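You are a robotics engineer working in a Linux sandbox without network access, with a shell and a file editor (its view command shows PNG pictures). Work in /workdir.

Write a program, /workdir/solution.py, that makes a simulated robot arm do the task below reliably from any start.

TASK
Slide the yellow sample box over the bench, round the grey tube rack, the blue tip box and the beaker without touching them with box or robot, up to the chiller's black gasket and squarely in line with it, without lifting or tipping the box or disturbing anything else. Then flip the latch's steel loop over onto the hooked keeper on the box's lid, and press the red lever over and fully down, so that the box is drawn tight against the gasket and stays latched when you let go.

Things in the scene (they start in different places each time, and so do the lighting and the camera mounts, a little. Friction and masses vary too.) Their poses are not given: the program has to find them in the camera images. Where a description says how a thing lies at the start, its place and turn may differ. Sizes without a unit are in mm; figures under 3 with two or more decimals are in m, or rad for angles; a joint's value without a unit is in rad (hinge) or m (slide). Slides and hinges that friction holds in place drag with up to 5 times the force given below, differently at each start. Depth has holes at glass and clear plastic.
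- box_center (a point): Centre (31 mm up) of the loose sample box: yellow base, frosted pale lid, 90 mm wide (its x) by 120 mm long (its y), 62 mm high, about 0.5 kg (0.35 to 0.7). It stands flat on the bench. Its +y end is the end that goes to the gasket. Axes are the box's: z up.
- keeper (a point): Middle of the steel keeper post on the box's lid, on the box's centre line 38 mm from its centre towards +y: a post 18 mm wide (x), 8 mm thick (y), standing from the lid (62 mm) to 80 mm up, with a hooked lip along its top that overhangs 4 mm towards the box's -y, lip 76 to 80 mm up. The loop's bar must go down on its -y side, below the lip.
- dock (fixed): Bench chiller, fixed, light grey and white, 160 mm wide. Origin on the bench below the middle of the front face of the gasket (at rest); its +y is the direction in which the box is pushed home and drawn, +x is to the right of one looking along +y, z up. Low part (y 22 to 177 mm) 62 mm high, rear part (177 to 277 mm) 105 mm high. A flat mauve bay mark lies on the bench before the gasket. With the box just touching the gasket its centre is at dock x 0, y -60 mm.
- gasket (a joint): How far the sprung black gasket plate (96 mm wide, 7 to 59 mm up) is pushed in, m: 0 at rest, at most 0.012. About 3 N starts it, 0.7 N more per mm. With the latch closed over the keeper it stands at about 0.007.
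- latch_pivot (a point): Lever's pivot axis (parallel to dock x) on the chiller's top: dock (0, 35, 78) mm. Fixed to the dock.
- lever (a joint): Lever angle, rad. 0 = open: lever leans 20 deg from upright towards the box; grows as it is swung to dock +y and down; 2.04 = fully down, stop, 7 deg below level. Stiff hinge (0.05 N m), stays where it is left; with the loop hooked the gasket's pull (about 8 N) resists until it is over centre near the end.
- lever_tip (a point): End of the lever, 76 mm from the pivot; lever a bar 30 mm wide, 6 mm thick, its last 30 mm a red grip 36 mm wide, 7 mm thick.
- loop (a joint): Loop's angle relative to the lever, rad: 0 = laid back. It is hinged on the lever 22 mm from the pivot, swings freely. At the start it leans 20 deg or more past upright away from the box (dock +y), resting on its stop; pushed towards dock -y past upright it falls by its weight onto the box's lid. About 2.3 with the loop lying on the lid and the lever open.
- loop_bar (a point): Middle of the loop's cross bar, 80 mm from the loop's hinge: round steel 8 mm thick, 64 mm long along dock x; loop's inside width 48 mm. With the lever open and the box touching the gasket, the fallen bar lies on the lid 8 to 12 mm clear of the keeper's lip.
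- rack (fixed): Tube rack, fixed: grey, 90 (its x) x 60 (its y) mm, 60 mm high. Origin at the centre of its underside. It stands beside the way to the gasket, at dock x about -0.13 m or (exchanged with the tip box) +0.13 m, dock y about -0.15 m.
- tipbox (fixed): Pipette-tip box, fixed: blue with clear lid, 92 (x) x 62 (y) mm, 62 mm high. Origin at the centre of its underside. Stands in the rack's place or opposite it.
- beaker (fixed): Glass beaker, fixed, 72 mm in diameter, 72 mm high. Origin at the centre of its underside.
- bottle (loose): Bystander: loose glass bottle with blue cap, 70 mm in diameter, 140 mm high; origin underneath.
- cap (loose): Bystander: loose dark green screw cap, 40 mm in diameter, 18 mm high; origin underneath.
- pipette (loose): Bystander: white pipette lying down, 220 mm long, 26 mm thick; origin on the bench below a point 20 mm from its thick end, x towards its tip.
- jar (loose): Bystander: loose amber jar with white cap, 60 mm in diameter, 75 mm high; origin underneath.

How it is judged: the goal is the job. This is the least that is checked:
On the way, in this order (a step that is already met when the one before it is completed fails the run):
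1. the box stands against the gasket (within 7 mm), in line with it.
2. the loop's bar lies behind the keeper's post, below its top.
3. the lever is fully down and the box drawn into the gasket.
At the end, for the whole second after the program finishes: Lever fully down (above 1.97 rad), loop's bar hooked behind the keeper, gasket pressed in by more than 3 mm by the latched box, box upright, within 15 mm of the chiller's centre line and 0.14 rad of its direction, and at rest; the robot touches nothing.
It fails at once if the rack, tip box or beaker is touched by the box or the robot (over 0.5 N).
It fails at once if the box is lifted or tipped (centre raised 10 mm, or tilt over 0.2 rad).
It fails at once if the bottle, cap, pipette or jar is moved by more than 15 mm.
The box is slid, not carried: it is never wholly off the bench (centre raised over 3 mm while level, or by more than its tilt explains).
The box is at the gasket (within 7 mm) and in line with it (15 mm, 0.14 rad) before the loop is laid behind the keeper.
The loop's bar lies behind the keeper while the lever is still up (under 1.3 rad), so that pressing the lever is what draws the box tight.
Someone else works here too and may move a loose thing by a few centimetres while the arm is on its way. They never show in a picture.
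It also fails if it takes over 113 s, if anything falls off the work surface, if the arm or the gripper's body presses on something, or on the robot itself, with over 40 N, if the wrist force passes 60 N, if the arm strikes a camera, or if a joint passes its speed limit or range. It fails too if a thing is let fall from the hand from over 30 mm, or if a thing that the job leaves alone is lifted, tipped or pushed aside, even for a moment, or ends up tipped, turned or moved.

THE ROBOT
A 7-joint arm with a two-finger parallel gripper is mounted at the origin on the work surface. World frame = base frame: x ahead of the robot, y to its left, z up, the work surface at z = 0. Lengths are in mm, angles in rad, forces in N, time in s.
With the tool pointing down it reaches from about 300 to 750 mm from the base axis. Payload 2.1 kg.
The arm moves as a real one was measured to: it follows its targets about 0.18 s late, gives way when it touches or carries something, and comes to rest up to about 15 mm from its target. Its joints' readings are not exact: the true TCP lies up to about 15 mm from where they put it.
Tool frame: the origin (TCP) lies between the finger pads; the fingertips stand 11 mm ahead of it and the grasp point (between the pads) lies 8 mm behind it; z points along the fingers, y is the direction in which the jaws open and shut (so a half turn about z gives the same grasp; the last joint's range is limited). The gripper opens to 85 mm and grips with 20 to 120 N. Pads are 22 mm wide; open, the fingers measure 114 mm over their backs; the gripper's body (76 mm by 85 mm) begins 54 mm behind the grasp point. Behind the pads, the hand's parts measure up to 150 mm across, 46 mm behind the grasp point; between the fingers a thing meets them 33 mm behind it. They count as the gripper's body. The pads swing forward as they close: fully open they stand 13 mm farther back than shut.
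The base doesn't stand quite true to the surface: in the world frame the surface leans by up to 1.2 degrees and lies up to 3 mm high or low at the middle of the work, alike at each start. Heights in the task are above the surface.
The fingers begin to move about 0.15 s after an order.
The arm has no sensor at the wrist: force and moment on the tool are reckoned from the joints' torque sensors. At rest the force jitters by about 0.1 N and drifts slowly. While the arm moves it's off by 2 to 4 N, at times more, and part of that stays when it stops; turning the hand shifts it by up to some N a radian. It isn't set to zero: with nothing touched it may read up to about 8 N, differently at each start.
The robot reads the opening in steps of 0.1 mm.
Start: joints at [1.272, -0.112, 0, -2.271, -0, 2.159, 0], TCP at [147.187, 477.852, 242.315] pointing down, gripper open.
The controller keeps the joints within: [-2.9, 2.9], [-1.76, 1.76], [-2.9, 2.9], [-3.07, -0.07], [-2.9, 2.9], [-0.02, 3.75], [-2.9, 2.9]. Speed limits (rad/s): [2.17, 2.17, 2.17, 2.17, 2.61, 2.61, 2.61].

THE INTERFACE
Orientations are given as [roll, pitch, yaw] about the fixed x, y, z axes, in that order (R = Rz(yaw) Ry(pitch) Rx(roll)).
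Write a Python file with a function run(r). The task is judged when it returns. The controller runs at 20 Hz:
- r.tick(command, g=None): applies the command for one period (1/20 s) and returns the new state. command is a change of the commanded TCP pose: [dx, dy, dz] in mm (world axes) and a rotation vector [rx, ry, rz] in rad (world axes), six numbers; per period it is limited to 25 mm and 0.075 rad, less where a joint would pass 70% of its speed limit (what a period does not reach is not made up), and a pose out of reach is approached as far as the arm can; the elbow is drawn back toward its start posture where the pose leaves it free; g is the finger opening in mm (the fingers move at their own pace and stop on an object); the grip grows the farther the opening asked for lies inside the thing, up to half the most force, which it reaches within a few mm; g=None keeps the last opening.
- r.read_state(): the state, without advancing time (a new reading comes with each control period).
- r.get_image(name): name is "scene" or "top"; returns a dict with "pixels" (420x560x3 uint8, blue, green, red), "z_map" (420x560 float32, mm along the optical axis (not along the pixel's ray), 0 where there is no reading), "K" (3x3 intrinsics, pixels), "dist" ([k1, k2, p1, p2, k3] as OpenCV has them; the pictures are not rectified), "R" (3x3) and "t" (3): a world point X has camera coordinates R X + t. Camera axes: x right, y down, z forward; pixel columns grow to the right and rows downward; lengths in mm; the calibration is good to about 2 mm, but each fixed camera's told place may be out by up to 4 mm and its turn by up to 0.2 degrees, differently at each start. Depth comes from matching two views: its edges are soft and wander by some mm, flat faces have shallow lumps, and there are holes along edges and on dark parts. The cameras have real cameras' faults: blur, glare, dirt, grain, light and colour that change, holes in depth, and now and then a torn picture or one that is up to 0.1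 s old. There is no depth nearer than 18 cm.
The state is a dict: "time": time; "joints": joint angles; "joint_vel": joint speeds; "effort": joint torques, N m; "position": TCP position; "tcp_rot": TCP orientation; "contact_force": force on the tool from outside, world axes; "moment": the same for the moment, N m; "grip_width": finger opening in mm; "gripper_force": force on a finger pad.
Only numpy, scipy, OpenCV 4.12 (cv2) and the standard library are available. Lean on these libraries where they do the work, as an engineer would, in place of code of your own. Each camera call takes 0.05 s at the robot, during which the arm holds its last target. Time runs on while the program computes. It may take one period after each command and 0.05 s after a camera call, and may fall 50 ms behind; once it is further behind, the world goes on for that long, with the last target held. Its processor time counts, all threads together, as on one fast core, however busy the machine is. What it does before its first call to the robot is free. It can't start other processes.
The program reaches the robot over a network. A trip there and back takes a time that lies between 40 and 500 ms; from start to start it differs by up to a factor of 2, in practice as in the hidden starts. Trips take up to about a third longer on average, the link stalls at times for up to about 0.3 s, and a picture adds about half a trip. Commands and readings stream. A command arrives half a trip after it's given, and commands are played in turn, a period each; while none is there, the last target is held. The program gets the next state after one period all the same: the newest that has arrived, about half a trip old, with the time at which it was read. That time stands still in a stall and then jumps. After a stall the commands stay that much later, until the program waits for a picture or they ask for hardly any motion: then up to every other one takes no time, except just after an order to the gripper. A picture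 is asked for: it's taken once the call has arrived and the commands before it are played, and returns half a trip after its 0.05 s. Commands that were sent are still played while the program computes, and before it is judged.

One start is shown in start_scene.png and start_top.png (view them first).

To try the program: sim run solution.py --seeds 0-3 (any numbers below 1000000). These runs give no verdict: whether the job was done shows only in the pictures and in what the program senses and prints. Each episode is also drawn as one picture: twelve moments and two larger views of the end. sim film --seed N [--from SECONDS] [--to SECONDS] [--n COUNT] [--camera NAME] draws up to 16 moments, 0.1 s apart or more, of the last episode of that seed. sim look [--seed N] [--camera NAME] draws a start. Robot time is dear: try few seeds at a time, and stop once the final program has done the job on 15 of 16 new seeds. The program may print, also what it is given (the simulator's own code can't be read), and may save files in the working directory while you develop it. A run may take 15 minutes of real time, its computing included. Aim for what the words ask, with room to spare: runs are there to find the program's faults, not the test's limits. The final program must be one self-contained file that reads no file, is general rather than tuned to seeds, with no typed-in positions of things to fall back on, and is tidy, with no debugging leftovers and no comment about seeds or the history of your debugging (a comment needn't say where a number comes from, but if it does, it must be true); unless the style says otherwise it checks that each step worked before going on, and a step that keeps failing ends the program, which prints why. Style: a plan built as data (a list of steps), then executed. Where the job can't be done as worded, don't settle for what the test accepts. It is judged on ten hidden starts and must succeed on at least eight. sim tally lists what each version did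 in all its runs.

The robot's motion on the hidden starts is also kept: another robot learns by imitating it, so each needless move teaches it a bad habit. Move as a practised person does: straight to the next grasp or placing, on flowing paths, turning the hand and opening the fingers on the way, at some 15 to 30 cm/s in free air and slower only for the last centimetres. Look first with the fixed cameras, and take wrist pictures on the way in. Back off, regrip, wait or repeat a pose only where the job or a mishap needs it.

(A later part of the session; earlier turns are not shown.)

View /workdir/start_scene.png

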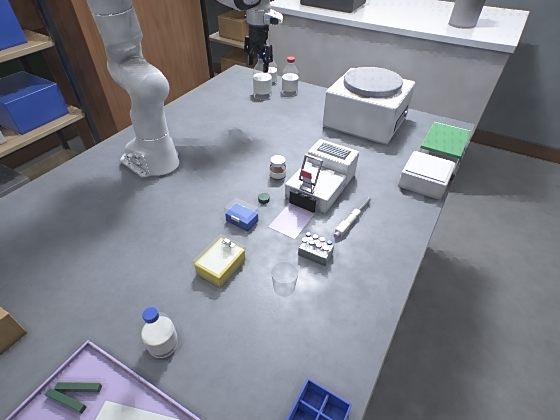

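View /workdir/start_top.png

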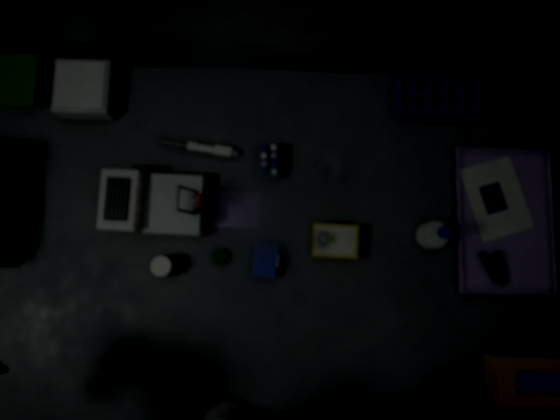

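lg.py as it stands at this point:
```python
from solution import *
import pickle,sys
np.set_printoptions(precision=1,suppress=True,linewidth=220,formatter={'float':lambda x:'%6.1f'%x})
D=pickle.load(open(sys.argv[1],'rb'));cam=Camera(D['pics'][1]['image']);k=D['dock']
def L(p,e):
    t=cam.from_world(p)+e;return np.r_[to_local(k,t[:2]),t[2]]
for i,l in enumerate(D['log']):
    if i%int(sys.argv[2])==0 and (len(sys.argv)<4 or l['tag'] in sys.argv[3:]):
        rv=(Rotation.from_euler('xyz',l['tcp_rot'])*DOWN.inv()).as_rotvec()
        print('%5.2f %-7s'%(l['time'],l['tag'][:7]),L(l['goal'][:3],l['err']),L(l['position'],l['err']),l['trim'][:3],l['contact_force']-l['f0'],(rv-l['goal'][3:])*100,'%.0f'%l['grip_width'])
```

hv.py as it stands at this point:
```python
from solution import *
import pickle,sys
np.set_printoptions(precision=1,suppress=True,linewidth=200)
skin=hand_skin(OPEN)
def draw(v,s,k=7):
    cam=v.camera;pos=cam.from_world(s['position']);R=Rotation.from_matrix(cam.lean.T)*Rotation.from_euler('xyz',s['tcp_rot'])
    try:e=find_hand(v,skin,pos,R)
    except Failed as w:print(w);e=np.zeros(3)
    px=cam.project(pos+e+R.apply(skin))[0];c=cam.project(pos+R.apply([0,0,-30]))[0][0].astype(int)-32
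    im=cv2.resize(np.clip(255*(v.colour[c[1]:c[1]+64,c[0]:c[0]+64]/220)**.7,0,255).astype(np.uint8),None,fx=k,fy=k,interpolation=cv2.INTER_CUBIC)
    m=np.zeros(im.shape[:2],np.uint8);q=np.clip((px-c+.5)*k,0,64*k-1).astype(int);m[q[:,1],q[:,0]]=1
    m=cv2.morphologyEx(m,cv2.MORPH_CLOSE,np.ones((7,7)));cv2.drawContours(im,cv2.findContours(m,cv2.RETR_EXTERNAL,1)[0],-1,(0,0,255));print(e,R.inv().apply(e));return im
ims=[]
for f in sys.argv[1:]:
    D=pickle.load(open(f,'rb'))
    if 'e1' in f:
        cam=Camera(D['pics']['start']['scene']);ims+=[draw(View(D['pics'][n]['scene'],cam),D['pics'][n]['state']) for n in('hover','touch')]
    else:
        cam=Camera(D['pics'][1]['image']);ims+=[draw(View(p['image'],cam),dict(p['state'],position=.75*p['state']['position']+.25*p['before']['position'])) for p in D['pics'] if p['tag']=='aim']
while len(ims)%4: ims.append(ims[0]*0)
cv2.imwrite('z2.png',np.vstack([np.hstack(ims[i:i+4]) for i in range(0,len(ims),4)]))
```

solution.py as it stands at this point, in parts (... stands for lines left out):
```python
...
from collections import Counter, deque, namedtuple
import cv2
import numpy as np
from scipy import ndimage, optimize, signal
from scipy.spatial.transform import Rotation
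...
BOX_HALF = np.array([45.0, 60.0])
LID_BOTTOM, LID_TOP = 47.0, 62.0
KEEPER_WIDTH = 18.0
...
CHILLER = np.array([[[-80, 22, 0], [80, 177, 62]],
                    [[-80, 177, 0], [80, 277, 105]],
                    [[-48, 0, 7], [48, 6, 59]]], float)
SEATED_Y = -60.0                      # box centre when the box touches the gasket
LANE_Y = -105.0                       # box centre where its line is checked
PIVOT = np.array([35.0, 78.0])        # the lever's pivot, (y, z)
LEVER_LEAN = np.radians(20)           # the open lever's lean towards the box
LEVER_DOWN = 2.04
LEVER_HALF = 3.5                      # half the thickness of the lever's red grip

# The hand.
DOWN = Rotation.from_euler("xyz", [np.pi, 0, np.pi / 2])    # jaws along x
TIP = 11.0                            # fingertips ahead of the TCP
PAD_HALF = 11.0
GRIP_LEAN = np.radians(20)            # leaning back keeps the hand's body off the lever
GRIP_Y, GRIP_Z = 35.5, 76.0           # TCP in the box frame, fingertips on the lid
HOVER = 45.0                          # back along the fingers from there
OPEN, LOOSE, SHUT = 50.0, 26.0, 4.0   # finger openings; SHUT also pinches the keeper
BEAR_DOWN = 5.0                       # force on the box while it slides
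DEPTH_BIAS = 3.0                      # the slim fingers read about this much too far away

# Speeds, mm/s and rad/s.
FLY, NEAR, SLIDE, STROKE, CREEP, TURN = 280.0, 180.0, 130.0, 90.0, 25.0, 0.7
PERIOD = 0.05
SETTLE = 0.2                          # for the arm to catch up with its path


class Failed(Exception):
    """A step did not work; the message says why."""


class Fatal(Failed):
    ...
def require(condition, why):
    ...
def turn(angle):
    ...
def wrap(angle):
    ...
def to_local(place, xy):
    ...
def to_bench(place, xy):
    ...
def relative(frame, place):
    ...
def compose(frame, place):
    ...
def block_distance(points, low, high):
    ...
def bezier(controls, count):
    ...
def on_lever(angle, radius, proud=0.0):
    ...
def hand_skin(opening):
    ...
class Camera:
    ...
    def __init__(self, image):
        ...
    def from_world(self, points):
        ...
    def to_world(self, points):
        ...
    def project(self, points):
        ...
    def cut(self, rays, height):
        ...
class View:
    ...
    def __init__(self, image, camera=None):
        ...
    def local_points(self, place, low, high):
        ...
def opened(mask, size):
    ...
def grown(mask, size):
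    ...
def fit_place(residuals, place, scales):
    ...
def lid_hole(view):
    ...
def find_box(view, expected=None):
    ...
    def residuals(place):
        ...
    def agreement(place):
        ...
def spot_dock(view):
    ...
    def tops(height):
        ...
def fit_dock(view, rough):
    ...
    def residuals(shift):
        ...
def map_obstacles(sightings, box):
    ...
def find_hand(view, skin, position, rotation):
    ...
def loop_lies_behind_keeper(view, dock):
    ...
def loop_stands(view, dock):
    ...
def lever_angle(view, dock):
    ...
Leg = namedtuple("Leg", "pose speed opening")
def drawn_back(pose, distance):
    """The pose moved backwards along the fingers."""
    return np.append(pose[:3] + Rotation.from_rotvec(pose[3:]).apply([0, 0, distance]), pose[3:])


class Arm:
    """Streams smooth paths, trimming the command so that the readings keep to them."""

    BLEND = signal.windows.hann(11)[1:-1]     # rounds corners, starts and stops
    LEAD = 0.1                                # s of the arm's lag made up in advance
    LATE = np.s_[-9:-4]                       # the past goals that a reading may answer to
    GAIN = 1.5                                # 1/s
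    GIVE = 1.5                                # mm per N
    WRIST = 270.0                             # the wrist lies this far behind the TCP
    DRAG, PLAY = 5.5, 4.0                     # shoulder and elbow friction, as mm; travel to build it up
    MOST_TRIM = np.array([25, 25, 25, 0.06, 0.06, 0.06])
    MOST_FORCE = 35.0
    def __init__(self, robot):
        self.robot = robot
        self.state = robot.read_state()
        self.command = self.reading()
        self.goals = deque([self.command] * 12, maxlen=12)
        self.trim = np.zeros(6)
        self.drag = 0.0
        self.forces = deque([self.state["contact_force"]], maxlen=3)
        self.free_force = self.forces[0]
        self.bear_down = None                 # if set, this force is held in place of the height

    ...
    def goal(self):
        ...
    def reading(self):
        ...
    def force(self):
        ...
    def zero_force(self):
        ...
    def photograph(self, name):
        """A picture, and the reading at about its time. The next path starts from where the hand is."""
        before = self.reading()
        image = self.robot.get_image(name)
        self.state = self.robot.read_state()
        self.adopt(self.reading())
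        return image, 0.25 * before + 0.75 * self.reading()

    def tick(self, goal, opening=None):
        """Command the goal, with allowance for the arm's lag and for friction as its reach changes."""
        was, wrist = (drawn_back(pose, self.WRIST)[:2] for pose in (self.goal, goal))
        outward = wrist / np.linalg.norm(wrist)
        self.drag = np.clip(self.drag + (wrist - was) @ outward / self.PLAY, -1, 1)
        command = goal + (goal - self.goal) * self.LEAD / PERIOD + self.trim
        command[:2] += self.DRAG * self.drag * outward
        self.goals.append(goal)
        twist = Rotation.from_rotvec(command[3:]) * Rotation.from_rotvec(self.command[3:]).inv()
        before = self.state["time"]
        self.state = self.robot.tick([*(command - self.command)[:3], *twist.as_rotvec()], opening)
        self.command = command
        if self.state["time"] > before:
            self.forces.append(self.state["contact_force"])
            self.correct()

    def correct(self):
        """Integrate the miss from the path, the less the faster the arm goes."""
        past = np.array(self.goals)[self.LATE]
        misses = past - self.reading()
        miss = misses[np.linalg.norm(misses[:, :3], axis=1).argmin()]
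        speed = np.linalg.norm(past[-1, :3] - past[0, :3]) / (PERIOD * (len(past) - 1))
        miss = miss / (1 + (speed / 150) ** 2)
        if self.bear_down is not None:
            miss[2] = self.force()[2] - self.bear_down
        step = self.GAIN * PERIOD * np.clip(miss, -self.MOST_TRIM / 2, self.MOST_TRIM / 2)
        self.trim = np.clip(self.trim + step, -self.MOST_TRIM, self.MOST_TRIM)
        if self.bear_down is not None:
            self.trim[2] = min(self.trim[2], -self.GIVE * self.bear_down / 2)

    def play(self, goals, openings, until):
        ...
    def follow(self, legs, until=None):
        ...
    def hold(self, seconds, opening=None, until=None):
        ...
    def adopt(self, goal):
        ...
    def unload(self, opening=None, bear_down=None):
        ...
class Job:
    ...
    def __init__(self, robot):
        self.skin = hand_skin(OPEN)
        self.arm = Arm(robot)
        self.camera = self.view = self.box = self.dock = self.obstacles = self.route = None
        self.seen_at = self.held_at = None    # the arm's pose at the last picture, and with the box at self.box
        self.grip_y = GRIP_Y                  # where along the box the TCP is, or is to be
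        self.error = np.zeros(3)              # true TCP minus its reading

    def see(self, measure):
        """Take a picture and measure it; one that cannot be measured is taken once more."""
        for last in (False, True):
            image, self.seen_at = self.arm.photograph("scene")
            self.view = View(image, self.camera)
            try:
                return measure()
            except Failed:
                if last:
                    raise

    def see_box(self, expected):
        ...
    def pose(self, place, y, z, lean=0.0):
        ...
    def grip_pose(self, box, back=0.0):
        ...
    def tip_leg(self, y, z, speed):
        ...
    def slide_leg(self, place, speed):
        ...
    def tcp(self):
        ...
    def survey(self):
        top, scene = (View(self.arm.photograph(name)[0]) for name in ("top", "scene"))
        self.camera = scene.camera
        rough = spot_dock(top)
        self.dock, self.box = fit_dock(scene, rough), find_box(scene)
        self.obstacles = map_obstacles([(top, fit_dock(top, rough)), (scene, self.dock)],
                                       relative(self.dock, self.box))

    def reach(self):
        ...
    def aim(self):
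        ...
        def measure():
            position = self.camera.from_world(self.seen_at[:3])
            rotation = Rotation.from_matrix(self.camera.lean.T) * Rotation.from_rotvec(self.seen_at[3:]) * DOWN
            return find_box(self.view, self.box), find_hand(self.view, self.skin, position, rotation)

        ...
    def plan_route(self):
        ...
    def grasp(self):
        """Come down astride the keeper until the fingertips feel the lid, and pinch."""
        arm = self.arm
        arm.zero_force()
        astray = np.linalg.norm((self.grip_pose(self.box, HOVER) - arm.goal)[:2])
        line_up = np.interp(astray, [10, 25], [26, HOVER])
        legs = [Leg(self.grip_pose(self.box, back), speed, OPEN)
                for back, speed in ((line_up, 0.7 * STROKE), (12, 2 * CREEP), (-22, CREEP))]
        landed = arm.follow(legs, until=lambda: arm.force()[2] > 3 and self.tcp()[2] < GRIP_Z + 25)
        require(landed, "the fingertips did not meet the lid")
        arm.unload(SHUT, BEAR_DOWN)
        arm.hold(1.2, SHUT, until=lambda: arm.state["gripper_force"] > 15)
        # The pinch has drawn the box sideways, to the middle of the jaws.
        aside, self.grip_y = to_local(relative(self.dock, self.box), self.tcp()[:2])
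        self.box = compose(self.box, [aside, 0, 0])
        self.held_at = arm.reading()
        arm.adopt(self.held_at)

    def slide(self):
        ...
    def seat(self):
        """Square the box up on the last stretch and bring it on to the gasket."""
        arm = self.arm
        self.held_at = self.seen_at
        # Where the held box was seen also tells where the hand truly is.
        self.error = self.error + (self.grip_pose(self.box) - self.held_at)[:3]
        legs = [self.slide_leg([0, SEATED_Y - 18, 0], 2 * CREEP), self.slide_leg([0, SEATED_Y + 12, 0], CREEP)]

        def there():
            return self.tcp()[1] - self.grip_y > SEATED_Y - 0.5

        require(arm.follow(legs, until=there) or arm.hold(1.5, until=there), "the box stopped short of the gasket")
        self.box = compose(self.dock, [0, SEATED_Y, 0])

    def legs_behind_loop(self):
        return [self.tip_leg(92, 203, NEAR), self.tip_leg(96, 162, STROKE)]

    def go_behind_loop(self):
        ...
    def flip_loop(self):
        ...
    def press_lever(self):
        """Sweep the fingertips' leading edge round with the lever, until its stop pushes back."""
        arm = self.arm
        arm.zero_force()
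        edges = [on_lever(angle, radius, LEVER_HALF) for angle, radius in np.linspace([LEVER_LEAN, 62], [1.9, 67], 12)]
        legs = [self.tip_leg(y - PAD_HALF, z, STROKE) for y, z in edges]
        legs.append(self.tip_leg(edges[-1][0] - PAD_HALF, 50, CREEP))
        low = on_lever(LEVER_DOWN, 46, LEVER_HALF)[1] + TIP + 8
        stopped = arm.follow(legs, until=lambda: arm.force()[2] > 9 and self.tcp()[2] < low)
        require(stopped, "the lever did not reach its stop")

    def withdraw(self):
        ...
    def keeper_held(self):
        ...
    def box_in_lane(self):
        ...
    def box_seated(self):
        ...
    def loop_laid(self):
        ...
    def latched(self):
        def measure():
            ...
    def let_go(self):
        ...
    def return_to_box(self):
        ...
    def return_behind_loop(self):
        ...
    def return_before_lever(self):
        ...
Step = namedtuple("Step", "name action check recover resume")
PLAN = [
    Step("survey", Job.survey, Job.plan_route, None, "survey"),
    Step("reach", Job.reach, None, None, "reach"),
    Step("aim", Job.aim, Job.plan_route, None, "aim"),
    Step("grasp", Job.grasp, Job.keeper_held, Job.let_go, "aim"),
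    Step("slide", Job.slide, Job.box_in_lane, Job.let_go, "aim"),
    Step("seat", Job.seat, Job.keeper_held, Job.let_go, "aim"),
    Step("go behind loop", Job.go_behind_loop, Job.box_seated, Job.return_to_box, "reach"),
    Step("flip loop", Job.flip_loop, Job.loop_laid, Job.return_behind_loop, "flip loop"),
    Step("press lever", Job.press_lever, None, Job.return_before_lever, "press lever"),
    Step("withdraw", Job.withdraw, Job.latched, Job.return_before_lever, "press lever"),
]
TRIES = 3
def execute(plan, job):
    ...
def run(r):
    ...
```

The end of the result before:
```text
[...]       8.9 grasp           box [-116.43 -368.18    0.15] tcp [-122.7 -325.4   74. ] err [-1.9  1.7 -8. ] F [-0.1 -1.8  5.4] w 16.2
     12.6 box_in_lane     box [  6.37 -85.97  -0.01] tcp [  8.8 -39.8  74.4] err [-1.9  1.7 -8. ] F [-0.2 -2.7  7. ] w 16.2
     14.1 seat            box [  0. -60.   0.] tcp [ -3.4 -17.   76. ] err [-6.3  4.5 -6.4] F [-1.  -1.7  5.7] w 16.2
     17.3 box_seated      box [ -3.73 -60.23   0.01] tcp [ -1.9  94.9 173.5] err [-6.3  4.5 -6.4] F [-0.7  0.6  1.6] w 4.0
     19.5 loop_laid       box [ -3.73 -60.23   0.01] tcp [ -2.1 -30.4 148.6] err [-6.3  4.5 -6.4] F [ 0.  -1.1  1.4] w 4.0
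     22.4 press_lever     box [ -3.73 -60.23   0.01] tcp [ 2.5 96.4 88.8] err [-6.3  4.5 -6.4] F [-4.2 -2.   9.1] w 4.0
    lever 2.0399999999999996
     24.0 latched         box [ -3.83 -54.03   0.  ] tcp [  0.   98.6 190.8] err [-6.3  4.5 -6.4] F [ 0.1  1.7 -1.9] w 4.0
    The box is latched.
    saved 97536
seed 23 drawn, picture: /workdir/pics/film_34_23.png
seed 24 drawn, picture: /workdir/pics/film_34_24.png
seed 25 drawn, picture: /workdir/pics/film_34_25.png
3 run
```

```bash
cd /workdir; python3 lg.py data/run_123811.pkl 3 reach grasp slide seat | head -90; python3 lg.py data/run_97536.pkl 3 slide seat
```

```text
 0.98 reach   [-440.8  373.2  230.6] [-441.0  373.4  230.5] [  -0.0   -0.0   -0.0] [  -0.2    0.0   -0.0] [  -0.0    0.0   -0.0] 85
 1.16 reach   [-434.0  366.1  231.9] [-441.0  373.4  230.5] [  -0.0   -0.0   -0.0] [  -0.4    0.0   -0.1] [  -0.4    0.0   -0.1] 85
 1.30 reach   [-412.4  342.7  235.8] [-441.0  373.4  230.5] [  -0.0   -0.0   -0.0] [  -0.4   -0.0   -0.0] [  -1.8    0.2   -0.6] 85
 1.46 reach   [-384.8  311.7  240.0] [-440.7  373.2  230.4] [  -0.0   -0.0   -0.0] [  -0.7    0.3    0.4] [  -3.7    0.4   -1.3] 78
 1.60 reach   [-357.9  279.6  243.0] [-433.8  365.8  228.5] [   0.2   -0.2    0.1] [  -3.4    3.3   -0.6] [  -6.1    0.8   -2.6] 58
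 1.76 reach   [-331.9  246.7  244.8] [-404.7  339.1  230.8] [   0.4   -0.6    0.4] [  -1.0    2.2   -0.3] [  -7.6    1.4   -3.2] 50
 1.92 reach   [-307.0  212.9  245.2] [-366.6  300.9  238.2] [   0.4   -0.9    0.7] [   0.4    1.2    0.1] [  -7.5    1.8   -3.8] 50
 2.05 reach   [-283.1  178.4  244.3] [-341.6  268.8  243.0] [  -0.1   -0.8    0.8] [   1.3    0.8    0.1] [  -7.5    2.0   -4.1] 50
 2.20 reach   [-260.4  143.2  242.1] [-318.8  235.0  245.0] [  -0.5   -0.8    0.8] [  -1.0    1.1   -0.6] [  -7.3    2.1   -4.0] 50
 2.36 reach   [-238.8  107.3  238.6] [-294.3  198.4  244.6] [  -0.6   -0.9    0.8] [  -2.2    1.8   -0.7] [  -7.2    2.2   -3.8] 50
 2.51 reach   [-218.5   70.9  233.7] [-271.5  162.4  243.1] [  -0.7   -0.9    0.8] [  -0.4    1.4    1.1] [  -6.9    2.3   -3.7] 50
 2.66 reach   [-199.5   34.0  227.4] [-250.4  126.1  240.4] [  -0.8   -0.6    0.9] [  -0.4    1.9   -0.3] [  -6.6    2.4   -3.6] 50
 2.82 reach   [-181.8   -3.3  219.9] [-229.7   87.6  236.2] [  -0.7   -0.7    0.8] [  -1.8    1.2    0.6] [  -6.0    2.5   -3.4] 50
 2.92 reach   [-165.3  -40.9  211.1] [-216.1   61.5  232.5] [  -0.5   -0.9    0.8] [  -0.3    1.3    0.3] [  -6.0    2.5   -3.4] 50
 3.11 reach   [-150.2  -78.8  201.1] [-193.8   18.9  227.0] [  -0.5   -0.8    0.8] [  -2.6    2.4    0.7] [  -3.9    1.7   -2.6] 50
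 3.27 reach   [-136.4 -116.8  190.0] [-177.3  -20.4  217.8] [  -0.5   -0.6    0.7] [   0.1    2.2    0.7] [  -3.2    0.8   -1.9] 50
 3.41 reach   [-123.9 -155.0  177.7] [-164.0  -55.1  208.9] [  -0.3   -0.4    0.7] [  -0.8    1.6    0.6] [  -2.7    0.7   -1.6] 50
 3.57 reach   [-112.7 -192.8  164.6] [-150.4  -91.4  199.0] [  -0.1   -0.4    0.6] [  -1.0    2.1   -0.2] [  -1.8    0.6   -1.6] 50
 3.72 reach   [-103.4 -227.7  151.6] [-138.5 -124.6  188.6] [   0.2   -0.5    0.5] [  -1.1    1.8    0.3] [  -0.5    0.6   -1.5] 50
 3.87 reach   [ -96.6 -255.5  140.7] [-126.6 -161.8  176.5] [   0.5   -0.9    0.3] [  -0.8    2.2    1.3] [   1.3   -0.4   -1.9] 50
 4.02 reach   [ -92.0 -276.2  132.2] [-115.0 -198.9  164.0] [   0.9   -1.5    0.0] [  -1.8    1.7    0.8] [   3.0   -2.3   -2.3] 50
 4.15 reach   [ -88.9 -291.2  125.9] [-105.7 -231.4  155.3] [   1.3   -2.1   -0.4] [  -0.3    0.7    1.0] [   2.3   -3.1   -2.2] 50
 4.30 reach   [ -86.7 -302.5  121.1] [ -97.3 -262.4  144.6] [   1.7   -2.4   -1.2] [  -0.3    1.8    0.8] [   0.1   -2.5   -1.6] 50
 4.46 reach   [ -85.6 -308.0  118.8] [ -92.4 -284.1  132.1] [   2.0   -2.3   -1.9] [  -1.0    1.7    0.4] [  -1.3   -1.0   -1.0] 50
 4.60 reach   [ -85.5 -308.6  118.5] [ -90.1 -297.8  123.6] [   2.3   -2.1   -2.2] [   0.8    2.2    1.6] [  -1.9    0.1   -0.7] 50
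 4.76 reach   [ -85.5 -308.6  118.5] [ -87.4 -308.9  117.8] [   2.8   -1.9   -2.1] [  -1.8    0.7    0.4] [  -1.9    0.5   -0.5] 50
 5.47 grasp   [ -84.4 -303.5  104.8] [ -84.1 -304.3  105.2] [  -1.4   -1.1    6.3] [   0.5    0.4    0.0] [   0.1   -0.0    0.0] 50
 5.62 grasp   [ -84.5 -302.6  101.5] [ -83.7 -304.0  105.3] [  -1.5   -1.0    6.3] [   0.4    1.3    0.4] [   0.4    0.2    0.3] 50
 5.77 grasp   [ -84.4 -300.4   94.7] [ -83.6 -303.7  105.3] [  -1.6   -0.9    6.2] [   0.3    1.7    0.5] [   0.6    0.5    0.6] 50
 5.93 grasp   [ -84.1 -298.2   88.4] [ -83.9 -302.7  103.8] [  -1.8   -0.9    6.2] [   0.3    1.4    0.9] [   0.9    0.8    1.1] 50
 6.08 grasp   [ -83.9 -296.7   84.0] [ -82.8 -302.3  100.9] [  -2.0   -1.0    6.2] [   0.4   -0.7    1.5] [   0.9    0.5    1.3] 50
 6.22 grasp   [ -83.7 -295.5   80.4] [ -83.1 -299.6   94.6] [  -2.4   -0.9    5.8] [   1.6    0.5    0.1] [   0.9    0.2    1.3] 50
 6.36 grasp   [ -83.5 -294.3   76.8] [ -84.6 -296.1   88.6] [  -2.5   -1.0    5.4] [   1.4   -0.7    2.0] [   0.9    0.3    1.5] 50
 6.53 grasp   [ -83.4 -293.0   73.3] [ -85.6 -293.9   83.5] [  -2.3   -1.5    5.1] [   1.2   -0.8    1.1] [   0.9    0.2    1.7] 50
 6.68 grasp   [ -83.2 -291.8   69.8] [ -86.1 -292.8   79.6] [  -1.9   -2.0    4.9] [   0.7   -1.2    1.7] [   0.8    0.1    1.6] 50
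 6.83 grasp   [ -83.0 -290.6   66.2] [ -86.7 -291.4   75.9] [  -1.3   -2.5    4.8] [   0.3   -0.5   -0.0] [   0.7    0.0    1.3] 50
 6.97 grasp   [ -82.8 -289.4   62.7] [ -87.0 -290.0   72.7] [  -0.6   -3.0    4.6] [   1.3   -0.5    0.2] [   0.5   -0.1    1.0] 50
 7.06 grasp   [ -82.6 -288.1   59.2] [ -86.4 -289.8   72.3] [   0.1   -3.6    4.3] [   0.5   -0.4    2.8] [   0.4   -0.4    0.8] 50
 7.06 grasp   [ -82.5 -287.2   56.3] [ -86.4 -289.8   72.3] [   0.1   -3.6    4.3] [   0.5   -0.4    2.8] [   0.4   -0.4    0.8] 50
 7.42 grasp   [ -84.7 -289.5   72.0] [ -84.3 -289.4   72.0] [   1.3   -0.4  -10.0] [  -0.5   -1.0    7.3] [   0.0   -0.1   -0.2] 50
 7.58 grasp   [ -84.7 -289.5   72.0] [ -83.9 -289.3   72.0] [  -0.0   -0.0   -7.3] [  -1.3   -1.4    8.7] [   0.0   -0.2   -0.3] 50
 7.72 grasp   [ -84.7 -289.5   72.0] [ -82.6 -288.9   71.9] [  -0.3   -0.1   -6.4] [  -0.8   -0.6   12.2] [  -0.0   -0.5   -0.5] 50
 7.87 grasp   [ -84.7 -289.5   72.0] [ -81.6 -288.5   71.8] [  -0.8   -0.2   -4.9] [  -1.5   -0.9   12.5] [   0.0   -0.7   -0.7] 50
 8.02 grasp   [ -84.7 -289.5   72.0] [ -81.2 -288.6   72.5] [  -1.6   -0.5   -3.8] [  -1.6   -1.3   14.3] [   0.3   -1.0   -0.7] 45
 8.18 grasp   [ -84.7 -289.5   72.0] [ -80.3 -287.9   74.8] [  -2.4   -0.6   -3.8] [   2.4   -0.8    8.7] [   0.9   -1.6   -0.7] 22
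 8.33 slide   [ -79.7 -286.9   75.2] [ -80.3 -287.4   75.2] [  -7.7   -2.7   -6.9] [   2.5   -1.3    8.6] [   0.2   -0.0    0.0] 16
 8.47 slide   [ -74.5 -281.0   75.2] [ -80.5 -287.3   75.2] [  -7.7   -2.7   -6.2] [   2.8   -0.5    7.6] [   0.3   -0.2   -0.7] 16
 8.62 slide   [ -62.3 -268.7   75.2] [ -80.9 -287.2   75.2] [  -7.6   -2.8   -5.6] [   3.2    0.3    7.7] [   0.3   -0.4   -2.4] 16
 8.77 slide   [ -48.2 -255.2   75.2] [ -81.3 -287.1   75.2] [  -7.3   -2.8   -5.0] [   3.1    1.1    7.8] [   0.3   -0.7   -4.2] 16
 8.92 slide   [ -34.8 -241.1   75.2] [ -81.7 -287.0   75.2] [  -6.6   -2.3   -4.4] [   2.5   -0.4    7.2] [   0.1   -0.9   -5.9] 16
 9.08 slide   [ -22.8 -225.8   75.2] [ -81.1 -284.2   75.3] [  -4.6   -0.7   -3.9] [   0.0   -2.7    3.3] [  -0.2   -0.7   -6.7] 16
 9.22 slide   [ -13.4 -208.9   75.2] [ -74.0 -273.6   75.4] [  -1.8    1.9   -4.1] [  -0.8   -1.6    2.9] [  -0.4   -0.3   -6.3] 16
 9.36 slide   [  -7.1 -190.6   75.2] [ -58.4 -259.1   75.5] [   1.0    4.7   -4.7] [  -1.2   -0.3    3.4] [  -0.6   -0.2   -5.2] 16
 9.53 slide   [  -3.5 -171.5   75.2] [ -40.6 -242.5   75.6] [   3.9    7.3   -5.1] [  -0.7   -0.8    3.7] [  -0.8   -0.1   -3.5] 16
 9.67 slide   [  -1.6 -152.1   75.2] [ -27.6 -227.5   75.7] [   6.5   10.1   -5.5] [   0.3   -0.5    2.8] [  -0.8    0.1   -2.1] 16
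 9.82 slide   [  -0.6 -132.6   75.2] [ -14.9 -207.8   75.8] [   8.5   12.9   -5.9] [   0.4   -1.0    3.5] [  -0.6    0.4   -0.5] 16
 9.98 slide   [  -0.2 -113.1   75.2] [  -5.7 -184.4   75.9] [   9.5   15.7   -6.4] [   0.8   -1.5    1.9] [   0.0    1.1    0.8] 16
10.12 slide   [  -0.1  -93.6   75.2] [  -0.7 -162.7   76.0] [   9.8   18.2   -7.0] [   0.4   -0.8    2.2] [   0.5    1.6    1.7] 16
10.23 slide   [  -0.0  -75.1   75.2] [   2.7 -146.5   76.1] [   9.7   20.5   -7.4] [   0.7   -1.0    2.6] [   0.6    1.8    2.1] 16
10.38 slide   [  -0.0  -64.4   75.2] [   6.8 -124.2   76.0] [   9.2   22.8   -7.9] [  -0.3   -0.2    4.5] [   0.6    1.8    2.6] 16
10.58 slide   [   0.0  -62.6   75.2] [  11.2  -95.6   76.0] [   8.1   24.4   -7.9] [  -0.1   -1.5    7.1] [   0.4    1.5    3.0] 16
10.72 slide   [   0.0  -62.6   75.2] [  12.8  -76.5   76.0] [   6.2   25.0   -7.3] [  -0.5   -1.3    7.9] [   0.3    1.4    3.0] 16
11.53 seat    [   6.7  -26.7   76.2] [   6.3  -26.6   76.2] [  -7.3   -0.5   -7.9] [   2.9    0.3    8.1] [  -0.0   -0.0   -0.0] 16
11.70 seat    [   4.9  -29.2   76.2] [   5.8  -26.6   76.2] [  -7.2   -0.5   -7.2] [   3.1    0.2    8.1] [  -0.1    0.1    0.6] 16
11.83 seat    [   1.6  -32.9   76.1] [   5.8  -26.7   76.2] [  -7.0   -0.6   -6.5] [   3.2    0.4    8.2] [  -0.2    0.2    1.7] 16
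12.01 seat    [   0.1  -32.3   76.1] [   4.9  -26.7   76.2] [  -6.8   -0.7   -5.8] [   3.1   -0.3    7.7] [  -0.2    0.1    1.9] 16
12.13 seat    [  -0.0  -28.8   76.1] [   3.2  -27.1   76.2] [  -6.5   -1.0   -5.1] [   2.8    1.7    7.6] [  -0.0    0.0    1.3] 16
12.28 seat    [  -0.0  -25.1   76.1] [  -0.2  -29.0   76.1] [  -6.6   -1.8   -4.6] [   2.2    1.0    5.8] [   0.1    0.0    0.3] 16
12.45 seat    [  -0.0  -21.3   76.1] [  -2.7  -29.9   76.1] [  -6.3   -1.8   -4.4] [   3.3    1.3    5.4] [  -0.0    0.1   -0.1] 16
12.57 seat    [  -0.0  -17.6   76.1] [  -2.9  -29.7   76.1] [  -5.7   -1.8   -4.3] [   3.1    0.5    5.3] [  -0.0    0.1   -0.3] 16
12.74 seat    [  -0.0  -13.8   76.1] [  -3.2  -28.9   76.1] [  -5.0   -1.1   -4.3] [   2.4   -0.2    5.3] [   0.0    0.2   -0.5] 16
12.78 seat    [  -0.0  -10.1   76.1] [  -3.3  -28.4   76.1] [  -4.5   -0.4   -4.3] [   2.0   -0.3    5.0] [   0.0    0.2   -0.6] 16
13.05 seat    [  -0.0   -6.9   76.1] [  -3.8  -22.5   76.2] [  -4.2    0.1   -4.3] [   0.2   -1.4    4.6] [  -0.0    0.3   -0.7] 16
13.21 seat    [  -0.0   -5.7   76.1] [  -3.8  -19.0   76.2] [  -3.4    1.5   -4.3] [   0.6   -0.6    5.8] [  -0.1    0.3   -0.6] 16
13.32 seat    [  -0.0   -5.6   76.1] [  -3.8  -18.1   76.2] [  -2.5    3.1   -4.2] [   0.7   -1.8    4.9] [  -0.1    0.3   -0.6] 16
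18.22 reach   [   0.0  -49.9  215.0] [   0.6  -40.6  215.8] [  -0.1   -3.5    4.2] [   0.1   -0.1   -0.9] [  -2.9    0.2   -2.4] 4
18.38 reach   [  -0.1  -48.5  203.5] [  -0.9  -58.5  216.2] [  -0.1   -3.2    4.2] [   0.5   -0.4   -0.8] [  -6.7    0.6   -2.0] 4
18.52 reach   [  -0.5  -45.4  178.3] [  -1.8  -59.1  216.1] [   0.3   -1.1    4.2] [  -0.1    1.0   -0.1] [ -15.6    1.0   -1.1] 4
18.68 reach   [  -1.4  -42.4  152.8] [  -2.3  -54.7  214.5] [   0.7    0.4    4.2] [   0.9   -0.2   -0.1] [ -23.1    1.2    0.0] 16
18.83 reach   [  -2.4  -40.2  133.0] [  -4.6  -44.7  203.5] [   1.1    0.7    3.8] [   1.5    1.7    2.4] [ -22.5    0.8    1.0] 39
18.98 reach   [  -3.2  -38.9  121.4] [  -7.8  -39.4  177.8] [   1.6    0.3    2.9] [  -0.0    2.3    0.1] [ -15.1    0.4    1.3] 50
19.12 reach   [  -3.3  -38.6  118.5] [  -9.9  -40.6  149.5] [   2.4   -0.1    1.9] [   0.8   -0.5    0.5] [  -7.6    0.4    1.0] 50
19.28 reach   [  -3.4  -38.6  118.5] [ -11.1  -40.4  126.2] [   3.8   -0.2    1.6] [   1.1   -0.2    0.6] [  -1.3    0.6    0.5] 50
19.94 grasp   [  -6.5  -52.5  118.9] [  -6.3  -52.4  119.0] [  11.8   -2.8    4.4] [  -0.1   -0.3    0.4] [   0.0   -0.1    0.0] 50
20.09 grasp   [  -6.2  -51.2  117.1] [  -6.3  -52.7  119.0] [  11.7   -2.8    4.4] [  -0.3   -0.4    0.3] [   0.1   -0.1   -0.0] 50
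20.23 grasp   [  -5.4  -47.0  111.3] [  -6.3  -52.9  119.0] [  11.7   -2.8    4.4] [  -0.6   -0.2    0.0] [   0.4   -0.1    0.0] 50
20.39 grasp   [  -4.4  -41.9  103.8] [  -6.1  -52.7  119.1] [  11.6   -2.7    4.4] [  -0.7   -0.3    0.3] [   0.8   -0.1    0.1] 50
20.53 grasp   [  -3.8  -38.0   96.4] [  -5.3  -51.1  119.3] [  11.6   -2.6    4.1] [  -0.9   -0.6    1.4] [   1.0   -0.4    0.4] 50
20.68 grasp   [  -3.7  -35.6   89.8] [  -3.8  -46.8  116.1] [  11.4   -2.3    3.1] [  -1.3   -1.5    1.5] [   0.8   -0.9    1.0] 50
20.81 grasp   [  -3.7  -33.9   84.9] [  -3.0  -42.5  109.4] [  11.2   -2.0    1.8] [  -0.3    0.5    1.9] [   0.5   -1.0    1.4] 50
 9.01 slide   [-122.2 -324.9   74.0] [-122.8 -325.0   73.9] [  -2.7   -2.0   -6.9] [   1.0   -2.8    8.1] [   0.1    0.0    0.3] 16
 9.15 slide   [-116.5 -319.4   74.0] [-122.9 -324.8   73.9] [  -2.7   -2.1   -6.4] [   1.4   -2.7    7.3] [   0.2    0.1    1.2] 16
 9.31 slide   [-103.8 -307.5   74.0] [-123.0 -324.5   73.9] [  -2.6   -2.2   -5.9] [   1.3   -2.3    6.5] [   0.3    0.4    2.8] 16
 9.46 slide   [ -89.6 -294.2   74.0] [-123.1 -324.3   73.9] [  -2.5   -2.4   -5.5] [   1.1   -2.3    6.5] [   0.4    0.8    4.5] 16
 9.62 slide   [ -75.5 -280.7   74.0] [-122.7 -323.5   74.0] [  -1.9   -2.1   -5.2] [  -1.8   -3.4    6.4] [   0.4    1.3    5.9] 16
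 9.74 slide   [ -61.6 -267.0   74.0] [-118.6 -318.4   74.0] [  -0.1   -0.7   -4.9] [  -2.9   -3.3    5.5] [   0.7    1.8    6.5] 16
 9.91 slide   [ -48.2 -252.9   74.0] [-105.1 -302.1   74.1] [   2.6    1.5   -4.9] [  -1.7   -1.7    2.7] [   1.5    2.3    6.4] 16
10.06 slide   [ -35.5 -238.1   74.0] [ -89.9 -286.3   74.4] [   5.2    3.0   -5.3] [  -2.0   -0.5    1.9] [   1.2    2.8    6.5] 16
10.21 slide   [ -24.3 -222.2   74.0] [ -76.0 -271.3   74.7] [   7.7    4.3   -6.0] [  -1.0   -1.5    2.6] [   0.7    3.2    6.4] 16
10.36 slide   [ -15.1 -205.1   74.0] [ -62.8 -256.8   74.9] [  10.1    5.4   -6.6] [  -1.6   -1.5    2.4] [   0.2    3.5    5.8] 16
10.52 slide   [  -8.5 -186.9   74.0] [ -47.9 -240.0   75.0] [  12.4    6.5   -7.2] [  -1.1   -2.2    2.6] [  -0.1    3.3    4.8] 16
10.66 slide   [  -4.3 -167.9   74.0] [ -34.2 -223.9   75.1] [  14.5    7.5   -7.8] [  -1.8   -1.4    1.8] [  -0.4    3.0    3.7] 16
10.80 slide   [  -2.0 -148.5   74.0] [ -21.1 -207.4   75.0] [  16.0    8.4   -8.4] [  -2.3   -1.3    3.7] [  -0.6    2.5    2.5] 16
10.94 slide   [  -0.8 -129.1   74.0] [  -9.0 -190.4   75.0] [  16.8    9.5   -8.7] [  -1.0   -1.4    3.2] [  -0.5    1.9    1.5] 16
11.11 slide   [  -0.3 -109.6   74.0] [   3.5 -169.9   74.5] [  16.7   10.7   -8.9] [  -1.1   -2.0    6.4] [  -0.4    0.9    0.5] 16
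11.23 slide   [  -0.1  -90.1   74.0] [  10.7 -154.7   74.5] [  15.7   12.1   -8.5] [  -1.2   -2.9    7.0] [  -0.3    0.3   -0.0] 16
11.41 slide   [  -0.0  -72.2   74.0] [  16.5 -131.7   74.5] [  13.8   13.5   -8.0] [  -0.7   -2.4    8.1] [  -0.2   -0.3   -0.6] 16
11.55 slide   [  -0.0  -62.9   74.0] [  18.9 -112.3   74.5] [  11.6   14.8   -7.3] [   0.4   -3.4    8.4] [  -0.1   -0.6   -0.9] 16
11.70 slide   [   0.0  -61.7   74.0] [  19.8  -91.4   74.5] [   8.9   16.6   -6.6] [   0.5   -3.0    8.5] [  -0.0   -0.8   -1.1] 16
11.85 slide   [   0.0  -61.7   74.0] [  19.4  -70.4   74.5] [   6.1   17.5   -5.9] [  -0.5   -1.9    7.3] [   0.1   -1.0   -1.1] 16
12.68 seat    [   4.1  -37.0   76.0] [   3.8  -37.0   76.0] [  -4.6   -4.2   -6.2] [   2.0   -0.8    4.9] [  -0.0    0.0   -0.1] 16
12.81 seat    [   2.2  -35.5   76.0] [   3.6  -36.9   76.0] [  -4.5   -4.2   -6.2] [   2.1   -0.8    5.4] [  -0.0   -0.0   -0.6] 16
12.97 seat    [   0.2  -32.2   76.0] [   3.6  -36.9   76.0] [  -4.4   -4.2   -6.1] [   2.3   -0.7    5.2] [  -0.0   -0.0   -1.1] 16
13.11 seat    [   0.0  -28.4   76.0] [   3.0  -36.8   76.0] [  -4.3   -4.1   -6.1] [   1.9   -1.0    4.8] [  -0.0    0.0   -1.2] 16
13.26 seat    [   0.0  -24.7   76.0] [   0.9  -36.3   76.0] [  -4.2   -4.0   -6.1] [   2.4   -1.1    4.7] [  -0.1    0.2   -1.2] 16
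13.42 seat    [   0.0  -20.9   76.0] [  -1.6  -34.4   75.9] [  -4.1   -3.5   -6.2] [   0.8   -1.9    4.7] [  -0.2    0.3   -1.1] 16
13.57 seat    [   0.0  -17.2   76.0] [  -2.9  -31.2   75.9] [  -3.6   -2.7   -6.4] [  -0.1   -2.2    4.8] [  -0.2    0.4   -0.8] 16
13.73 seat    [   0.0  -13.4   76.0] [  -3.5  -27.4   75.9] [  -2.9   -1.7   -6.4] [  -0.8   -1.6    5.4] [  -0.2    0.4   -0.5] 16
13.88 seat    [   0.0   -9.7   76.0] [  -3.7  -23.4   75.9] [  -2.1   -0.7   -6.2] [  -1.7   -0.9    5.1] [  -0.1    0.4   -0.1] 16
14.02 seat    [   0.0   -6.4   76.0] [  -3.6  -19.5   75.9] [  -1.3    0.1   -6.1] [  -1.4   -2.3    5.8] [  -0.1    0.3    0.3] 16
```

```bash
cd /workdir; python3 - <<'E'
s=open('solution.py').read()
def rep(a,b):
    global s
    assert s.count(a)==1,(s.count(a),a)
    s=s.replace(a,b)
rep("    LATE = np.s_[-9:-4]                       # the past goals that a reading may answer to\n","    SOONEST, LATEST = 4, 22                   # a reading answers to a goal between so many periods old\n")
rep("deque([self.command] * 12, maxlen=12)","deque([self.command] * self.LATEST, maxlen=self.LATEST)")
rep('''        """Integrate the miss from the path, the less the faster the arm goes."""
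        past = np.array(self.goals)[self.LATE]
        misses = past - self.reading()
        miss = misses[np.linalg.norm(misses[:, :3], axis=1).argmin()]
        speed = np.linalg.norm(past[-1, :3] - past[0, :3]) / (PERIOD * (len(past) - 1))
        miss = miss / (1 + (speed / 150) ** 2)
''','''        """Integrate the miss from the recent path, the less the faster the arm goes.

        The link's delay varies, so being late along the path does not count as a miss.
        """
        past = np.array(self.goals)[:-self.SOONEST]
        misses = np.linspace(past[:-1], past[1:], 5) - self.reading()
        part, stretch = np.unravel_index(np.linalg.norm(misses[..., :3], axis=2).argmin(), misses.shape[:2])
        speed = np.linalg.norm(past[stretch + 1, :3] - past[stretch, :3]) / PERIOD
        miss = misses[part, stretch] / (1 + (speed / 150) ** 2)
''')
rep('''        """A picture, and the reading at about its time. The next path starts from where the hand is."""
        before = self.reading()
''','''        """Take a picture. The next path starts from where the hand then is."""
''')
rep("        return image, 0.25 * before + 0.75 * self.reading()","        return image")
rep("            image, self.seen_at = self.arm.photograph(\"scene\")\n            self.view = View(image, self.camera)","            self.view = View(self.arm.photograph(\"scene\"), self.camera)")
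rep("self.arm.photograph(name)[0]","self.arm.photograph(name)")
rep("        self.seen_at = self.held_at = None    # the arm's pose at the last picture, and with the box at self.box\n","        self.held_at = None                   # the arm's pose with the held box at self.box\n")
rep('''            position = self.camera.from_world(self.seen_at[:3])
            rotation = Rotation.from_matrix(self.camera.lean.T) * Rotation.from_rotvec(self.seen_at[3:]) * DOWN
''','''            pose = self.arm.reading()
            position = self.camera.from_world(pose[:3])
            rotation = Rotation.from_matrix(self.camera.lean.T) * Rotation.from_rotvec(pose[3:]) * DOWN
''')
rep("self.held_at = self.seen_at","self.held_at = arm.reading()")
rep("SETTLE = 0.2 ","SETTLE = 0.3 ")
rep("        self.drag = 0.0\n","        self.drag = 0.0\n        self.opening = None\n")
rep("""        self.state = self.robot.tick([*(command - self.command)[:3], *twist.as_rotvec()], opening)
        self.command = command
""","""        order = None if opening == self.opening else opening
        self.state = self.robot.tick([*(command - self.command)[:3], *twist.as_rotvec()], order)
        self.command, self.opening = command, opening
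""")
rep("GRIP_Y, GRIP_Z = 35.5, 76.0           # TCP in the box frame, fingertips on the lid","GRIP_Y = 32.0                         # aim along the box; the hand lands a few mm farther, at the keeper\nGRIP_Z = 76.0                         # TCP height with the fingertips on the lid")
rep("[0, SEATED_Y + 12, 0]","[0, SEATED_Y + 22, 0]")
rep("arm.hold(1.5, until=there)","arm.hold(1.0, until=there)")
rep("edges[-1][0] - PAD_HALF, 50, CREEP","edges[-1][0] - PAD_HALF, 35, CREEP")
rep("(-22, CREEP)","(-30, CREEP)")
open('solution.py','w').write(s)
s=open('hv.py').read().replace("dict(p['state'],position=.75*p['state']['position']+.25*p['before']['position'])","p['state']");open('hv.py','w').write(s)
E
sim run rec.py --seeds 23,25,26,27
```

```text
seed 23: ran (25.76 s, 0.19 s of it while the program computed)
  peaks (forces smoothed over 0.04 s; joint_speed as a share of its limit): {'wrist_N': 18.76, 'joint_speed': 0.58}
  printed:
      4.9 reach           box [ -88.27 -329.09   -0.14] tcp [ -86.2 -313.3  116.1] err [0. 0. 0.] F [-0.8  0.8  0.8] w 50.0
      5.4 aim             box [ -88.65 -328.82   -0.13] tcp [ -86.6 -303.7  106.8] err [-4.1  6.9 -4.1] F [-0.8  0.8  0.8] w 50.0
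      8.3 grasp           box [ -87.88 -328.93   -0.13] tcp [ -82.9 -291.9   76.2] err [-4.1  6.9 -4.1] F [ 1.6 -1.2  8.2] w 16.1
     11.6 box_in_lane     box [  -3.14 -108.85    0.02] tcp [  0.4 -69.6  77. ] err [-4.1  6.9 -4.1] F [ 0.1 -1.8  7.8] w 16.1
     13.9 seat            box [  0. -60.   0.] tcp [ -2.8 -22.7  76.3] err [-8.6  5.2 -5.1] F [-0.6 -3.1  4. ] w 16.1
     17.3 box_seated      box [ -1.96 -61.36  -0.01] tcp [ -3.   95.8 168. ] err [-8.6  5.2 -5.1] F [0.  1.6 0. ] w 4.0
     19.5 loop_laid       box [ -1.96 -61.36  -0.01] tcp [ -7.3 -30.3 151.4] err [-8.6  5.2 -5.1] F [-0.   0.7 -0.4] w 4.0
     22.6 press_lever     box [ -1.96 -61.36  -0.01] tcp [ 5.9 91.  89. ] err [-8.6  5.2 -5.1] F [-0.5 -2.9  9.4] w 4.0
    lever 2.0399999999999996
     24.3 latched         box [ -1.47 -55.66  -0.02] tcp [  0.1  89.6 187.2] err [-8.6  5.2 -5.1] F [ 0.7  0.1 -1.3] w 4.0
    The box is latched.
    saved 123811
seed 25: ran (26.37 s, 0.2 s of it while the program computed)
  peaks (forces smoothed over 0.04 s; joint_speed as a share of its limit): {'wrist_N': 20.47, 'joint_speed': 0.63}
  printed:
      5.4 reach           box [-117.03 -368.64    0.15] tcp [-118.5 -349.2  115.2] err [0. 0. 0.] F [-1.2  0.6  0.8] w 50.0
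      6.0 aim             box [-116.83 -368.48    0.16] tcp [-117.1 -348.   104.2] err [-1.1  3.5 -6.7] F [-1.2  0.6  0.8] w 50.0
      8.9 grasp           box [-116.34 -368.4     0.16] tcp [-122.5 -330.    75.3] err [-1.1  3.5 -6.7] F [ 2.  -0.9  5.8] w 16.2
     12.6 box_in_lane     box [  -3.   -108.84    0.01] tcp [  1.8 -68.2  75.7] err [-1.1  3.5 -6.7] F [-0.3 -2.2  6.5] w 16.2
     14.8 seat            box [  0. -60.   0.] tcp [ -0.6 -21.   76.1] err [-6.1  1.8 -6.4] F [-0.1 -1.5  4.9] w 16.2
     18.0 box_seated      box [ -1.07 -61.14   0.01] tcp [ -1.4  95.6 169.8] err [-6.1  1.8 -6.4] F [0.4 0.7 1.7] w 4.0
     20.2 loop_laid       box [ -1.07 -61.14   0.01] tcp [ -2.9 -28.2 149.8] err [-6.1  1.8 -6.4] F [-0.4 -0.9  1.5] w 4.0
     23.2 press_lever     box [ -1.07 -61.14   0.01] tcp [ 3.  91.3 88.9] err [-6.1  1.8 -6.4] F [-4.1 -0.9  9.1] w 4.0
    lever 2.0399999999999996
     24.9 latched         box [ -1.23 -53.9    0.  ] tcp [  0.5  92.5 188. ] err [-6.1  1.8 -6.4] F [ 0.2  0.6 -2.1] w 4.0
    The box is latched.
    saved 97536
seed 26: ran (24.41 s, 0.21 s of it while the program computed)
  peaks (forces smoothed over 0.04 s; joint_speed as a share of its limit): {'wrist_N': 17.53, 'joint_speed': 0.54}
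  printed:
      4.8 reach           box [ -82.54 -345.65   -0.17] tcp [ -79.1 -329.4  115.4] err [0. 0. 0.] F [-0.7  1.7 -0.9] w 50.0
      5.3 aim             box [ -82.32 -345.79   -0.17] tcp [ -74.7 -317.8  106. ] err [-0.5  9.9 -5. ] F [-0.7  1.7 -0.9] w 50.0
      7.8 grasp           box [ -82.45 -345.77   -0.17] tcp [ -76.3 -309.    76.4] err [-0.5  9.9 -5. ] F [ 0.9 -1.  10.5] w 16.2
     11.0 box_in_lane     box [  -7.64 -108.18    0.03] tcp [ -1.3 -69.1  76.7] err [-0.5  9.9 -5. ] F [ 1.9 -1.4  4.7] w 16.1
     13.2 seat            box [ -0. -60.   0.] tcp [ -1.4 -22.7  76.2] err [-7.9  7.6 -5.7] F [ 0.8 -3.8  5.3] w 16.1
     16.3 box_seated      box [ -0.68 -59.06  -0.02] tcp [ -0.9  94.5 167.9] err [-7.9  7.6 -5.7] F [ 1.  -1.2  0.9] w 4.0
     18.4 loop_laid       box [ -0.68 -59.06  -0.02] tcp [ -7.8 -29.1 151.1] err [-7.9  7.6 -5.7] F [ 1.8 -1.5  0.1] w 4.0
     21.4 press_lever     box [ -0.68 -59.06  -0.02] tcp [ 7.3 92.6 88.9] err [-7.9  7.6 -5.7] F [-0.3 -0.4  9.2] w 4.0
    lever 2.0199999999999996
     23.0 latched         box [ -0.51 -53.7   -0.01] tcp [ -0.4  91.5 188. ] err [-7.9  7.6 -5.7] F [-0.7  0.1 -1.2] w 4.0
    The box is latched.
    saved 114234
seed 27: ran (25.82 s, 0.22 s of it while the program computed)
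  peaks (forces smoothed over 0.04 s; joint_speed as a share of its limit): {'wrist_N': 20.27, 'joint_speed': 0.55}
  printed:
      5.3 reach           box [ -71.95 -332.86   -0.17] tcp [ -67.5 -311.7  117.6] err [0. 0. 0.] F [-0.5  1.8  1.1] w 50.0
      5.9 aim             box [ -72.44 -332.26   -0.15] tcp [ -64.8 -309.4  105.8] err [-0.1  6.2 -4.8] F [-0.5  1.8  1.1] w 50.0
      8.7 grasp           box [ -70.94 -332.49   -0.15] tcp [ -65.3 -295.4   77.4] err [-0.1  6.2 -4.8] F [ 0.2 -2.6  6.3] w 16.2
     11.9 box_in_lane     box [  -5.37 -106.02    0.02] tcp [ -1.4 -67.5  77.1] err [-0.1  6.2 -4.8] F [-0.3 -2.1  5.3] w 16.2
     14.1 seat            box [ -0. -60.   0.] tcp [ -0.4 -21.8  76.1] err [-5.   5.3 -5.9] F [ 0.5 -3.4  5.1] w 16.2
     17.3 box_seated      box [ -0.08 -59.95   0.02] tcp [  2.1  95.8 168.6] err [-5.   5.3 -5.9] F [-0.6  0.3  0.6] w 4.0
     19.7 loop_laid       box [ -0.08 -59.95   0.02] tcp [ -7.1 -28.7 150.7] err [-5.   5.3 -5.9] F [-0.1 -1.5 -0.6] w 4.0
     22.7 press_lever     box [ -0.08 -59.95   0.02] tcp [ 5.2 90.5 88.7] err [-5.   5.3 -5.9] F [-3.2 -0.7 10.1] w 4.0
    lever 2.0199999999999996
     24.4 latched         box [  0.07 -53.32   0.02] tcp [ -1.3  89.6 187.5] err [-5.   5.3 -5.9] F [ 0.7  0.6 -2.2] w 4.0
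    The box is latched.
    saved 112386
seed 23 drawn, picture: /workdir/pics/film_38_23.png
seed 25 drawn, picture: /workdir/pics/film_38_25.png
seed 26 drawn, picture: /workdir/pics/film_38_26.png
seed 27 drawn, picture: /workdir/pics/film_38_27.png
4 run
```

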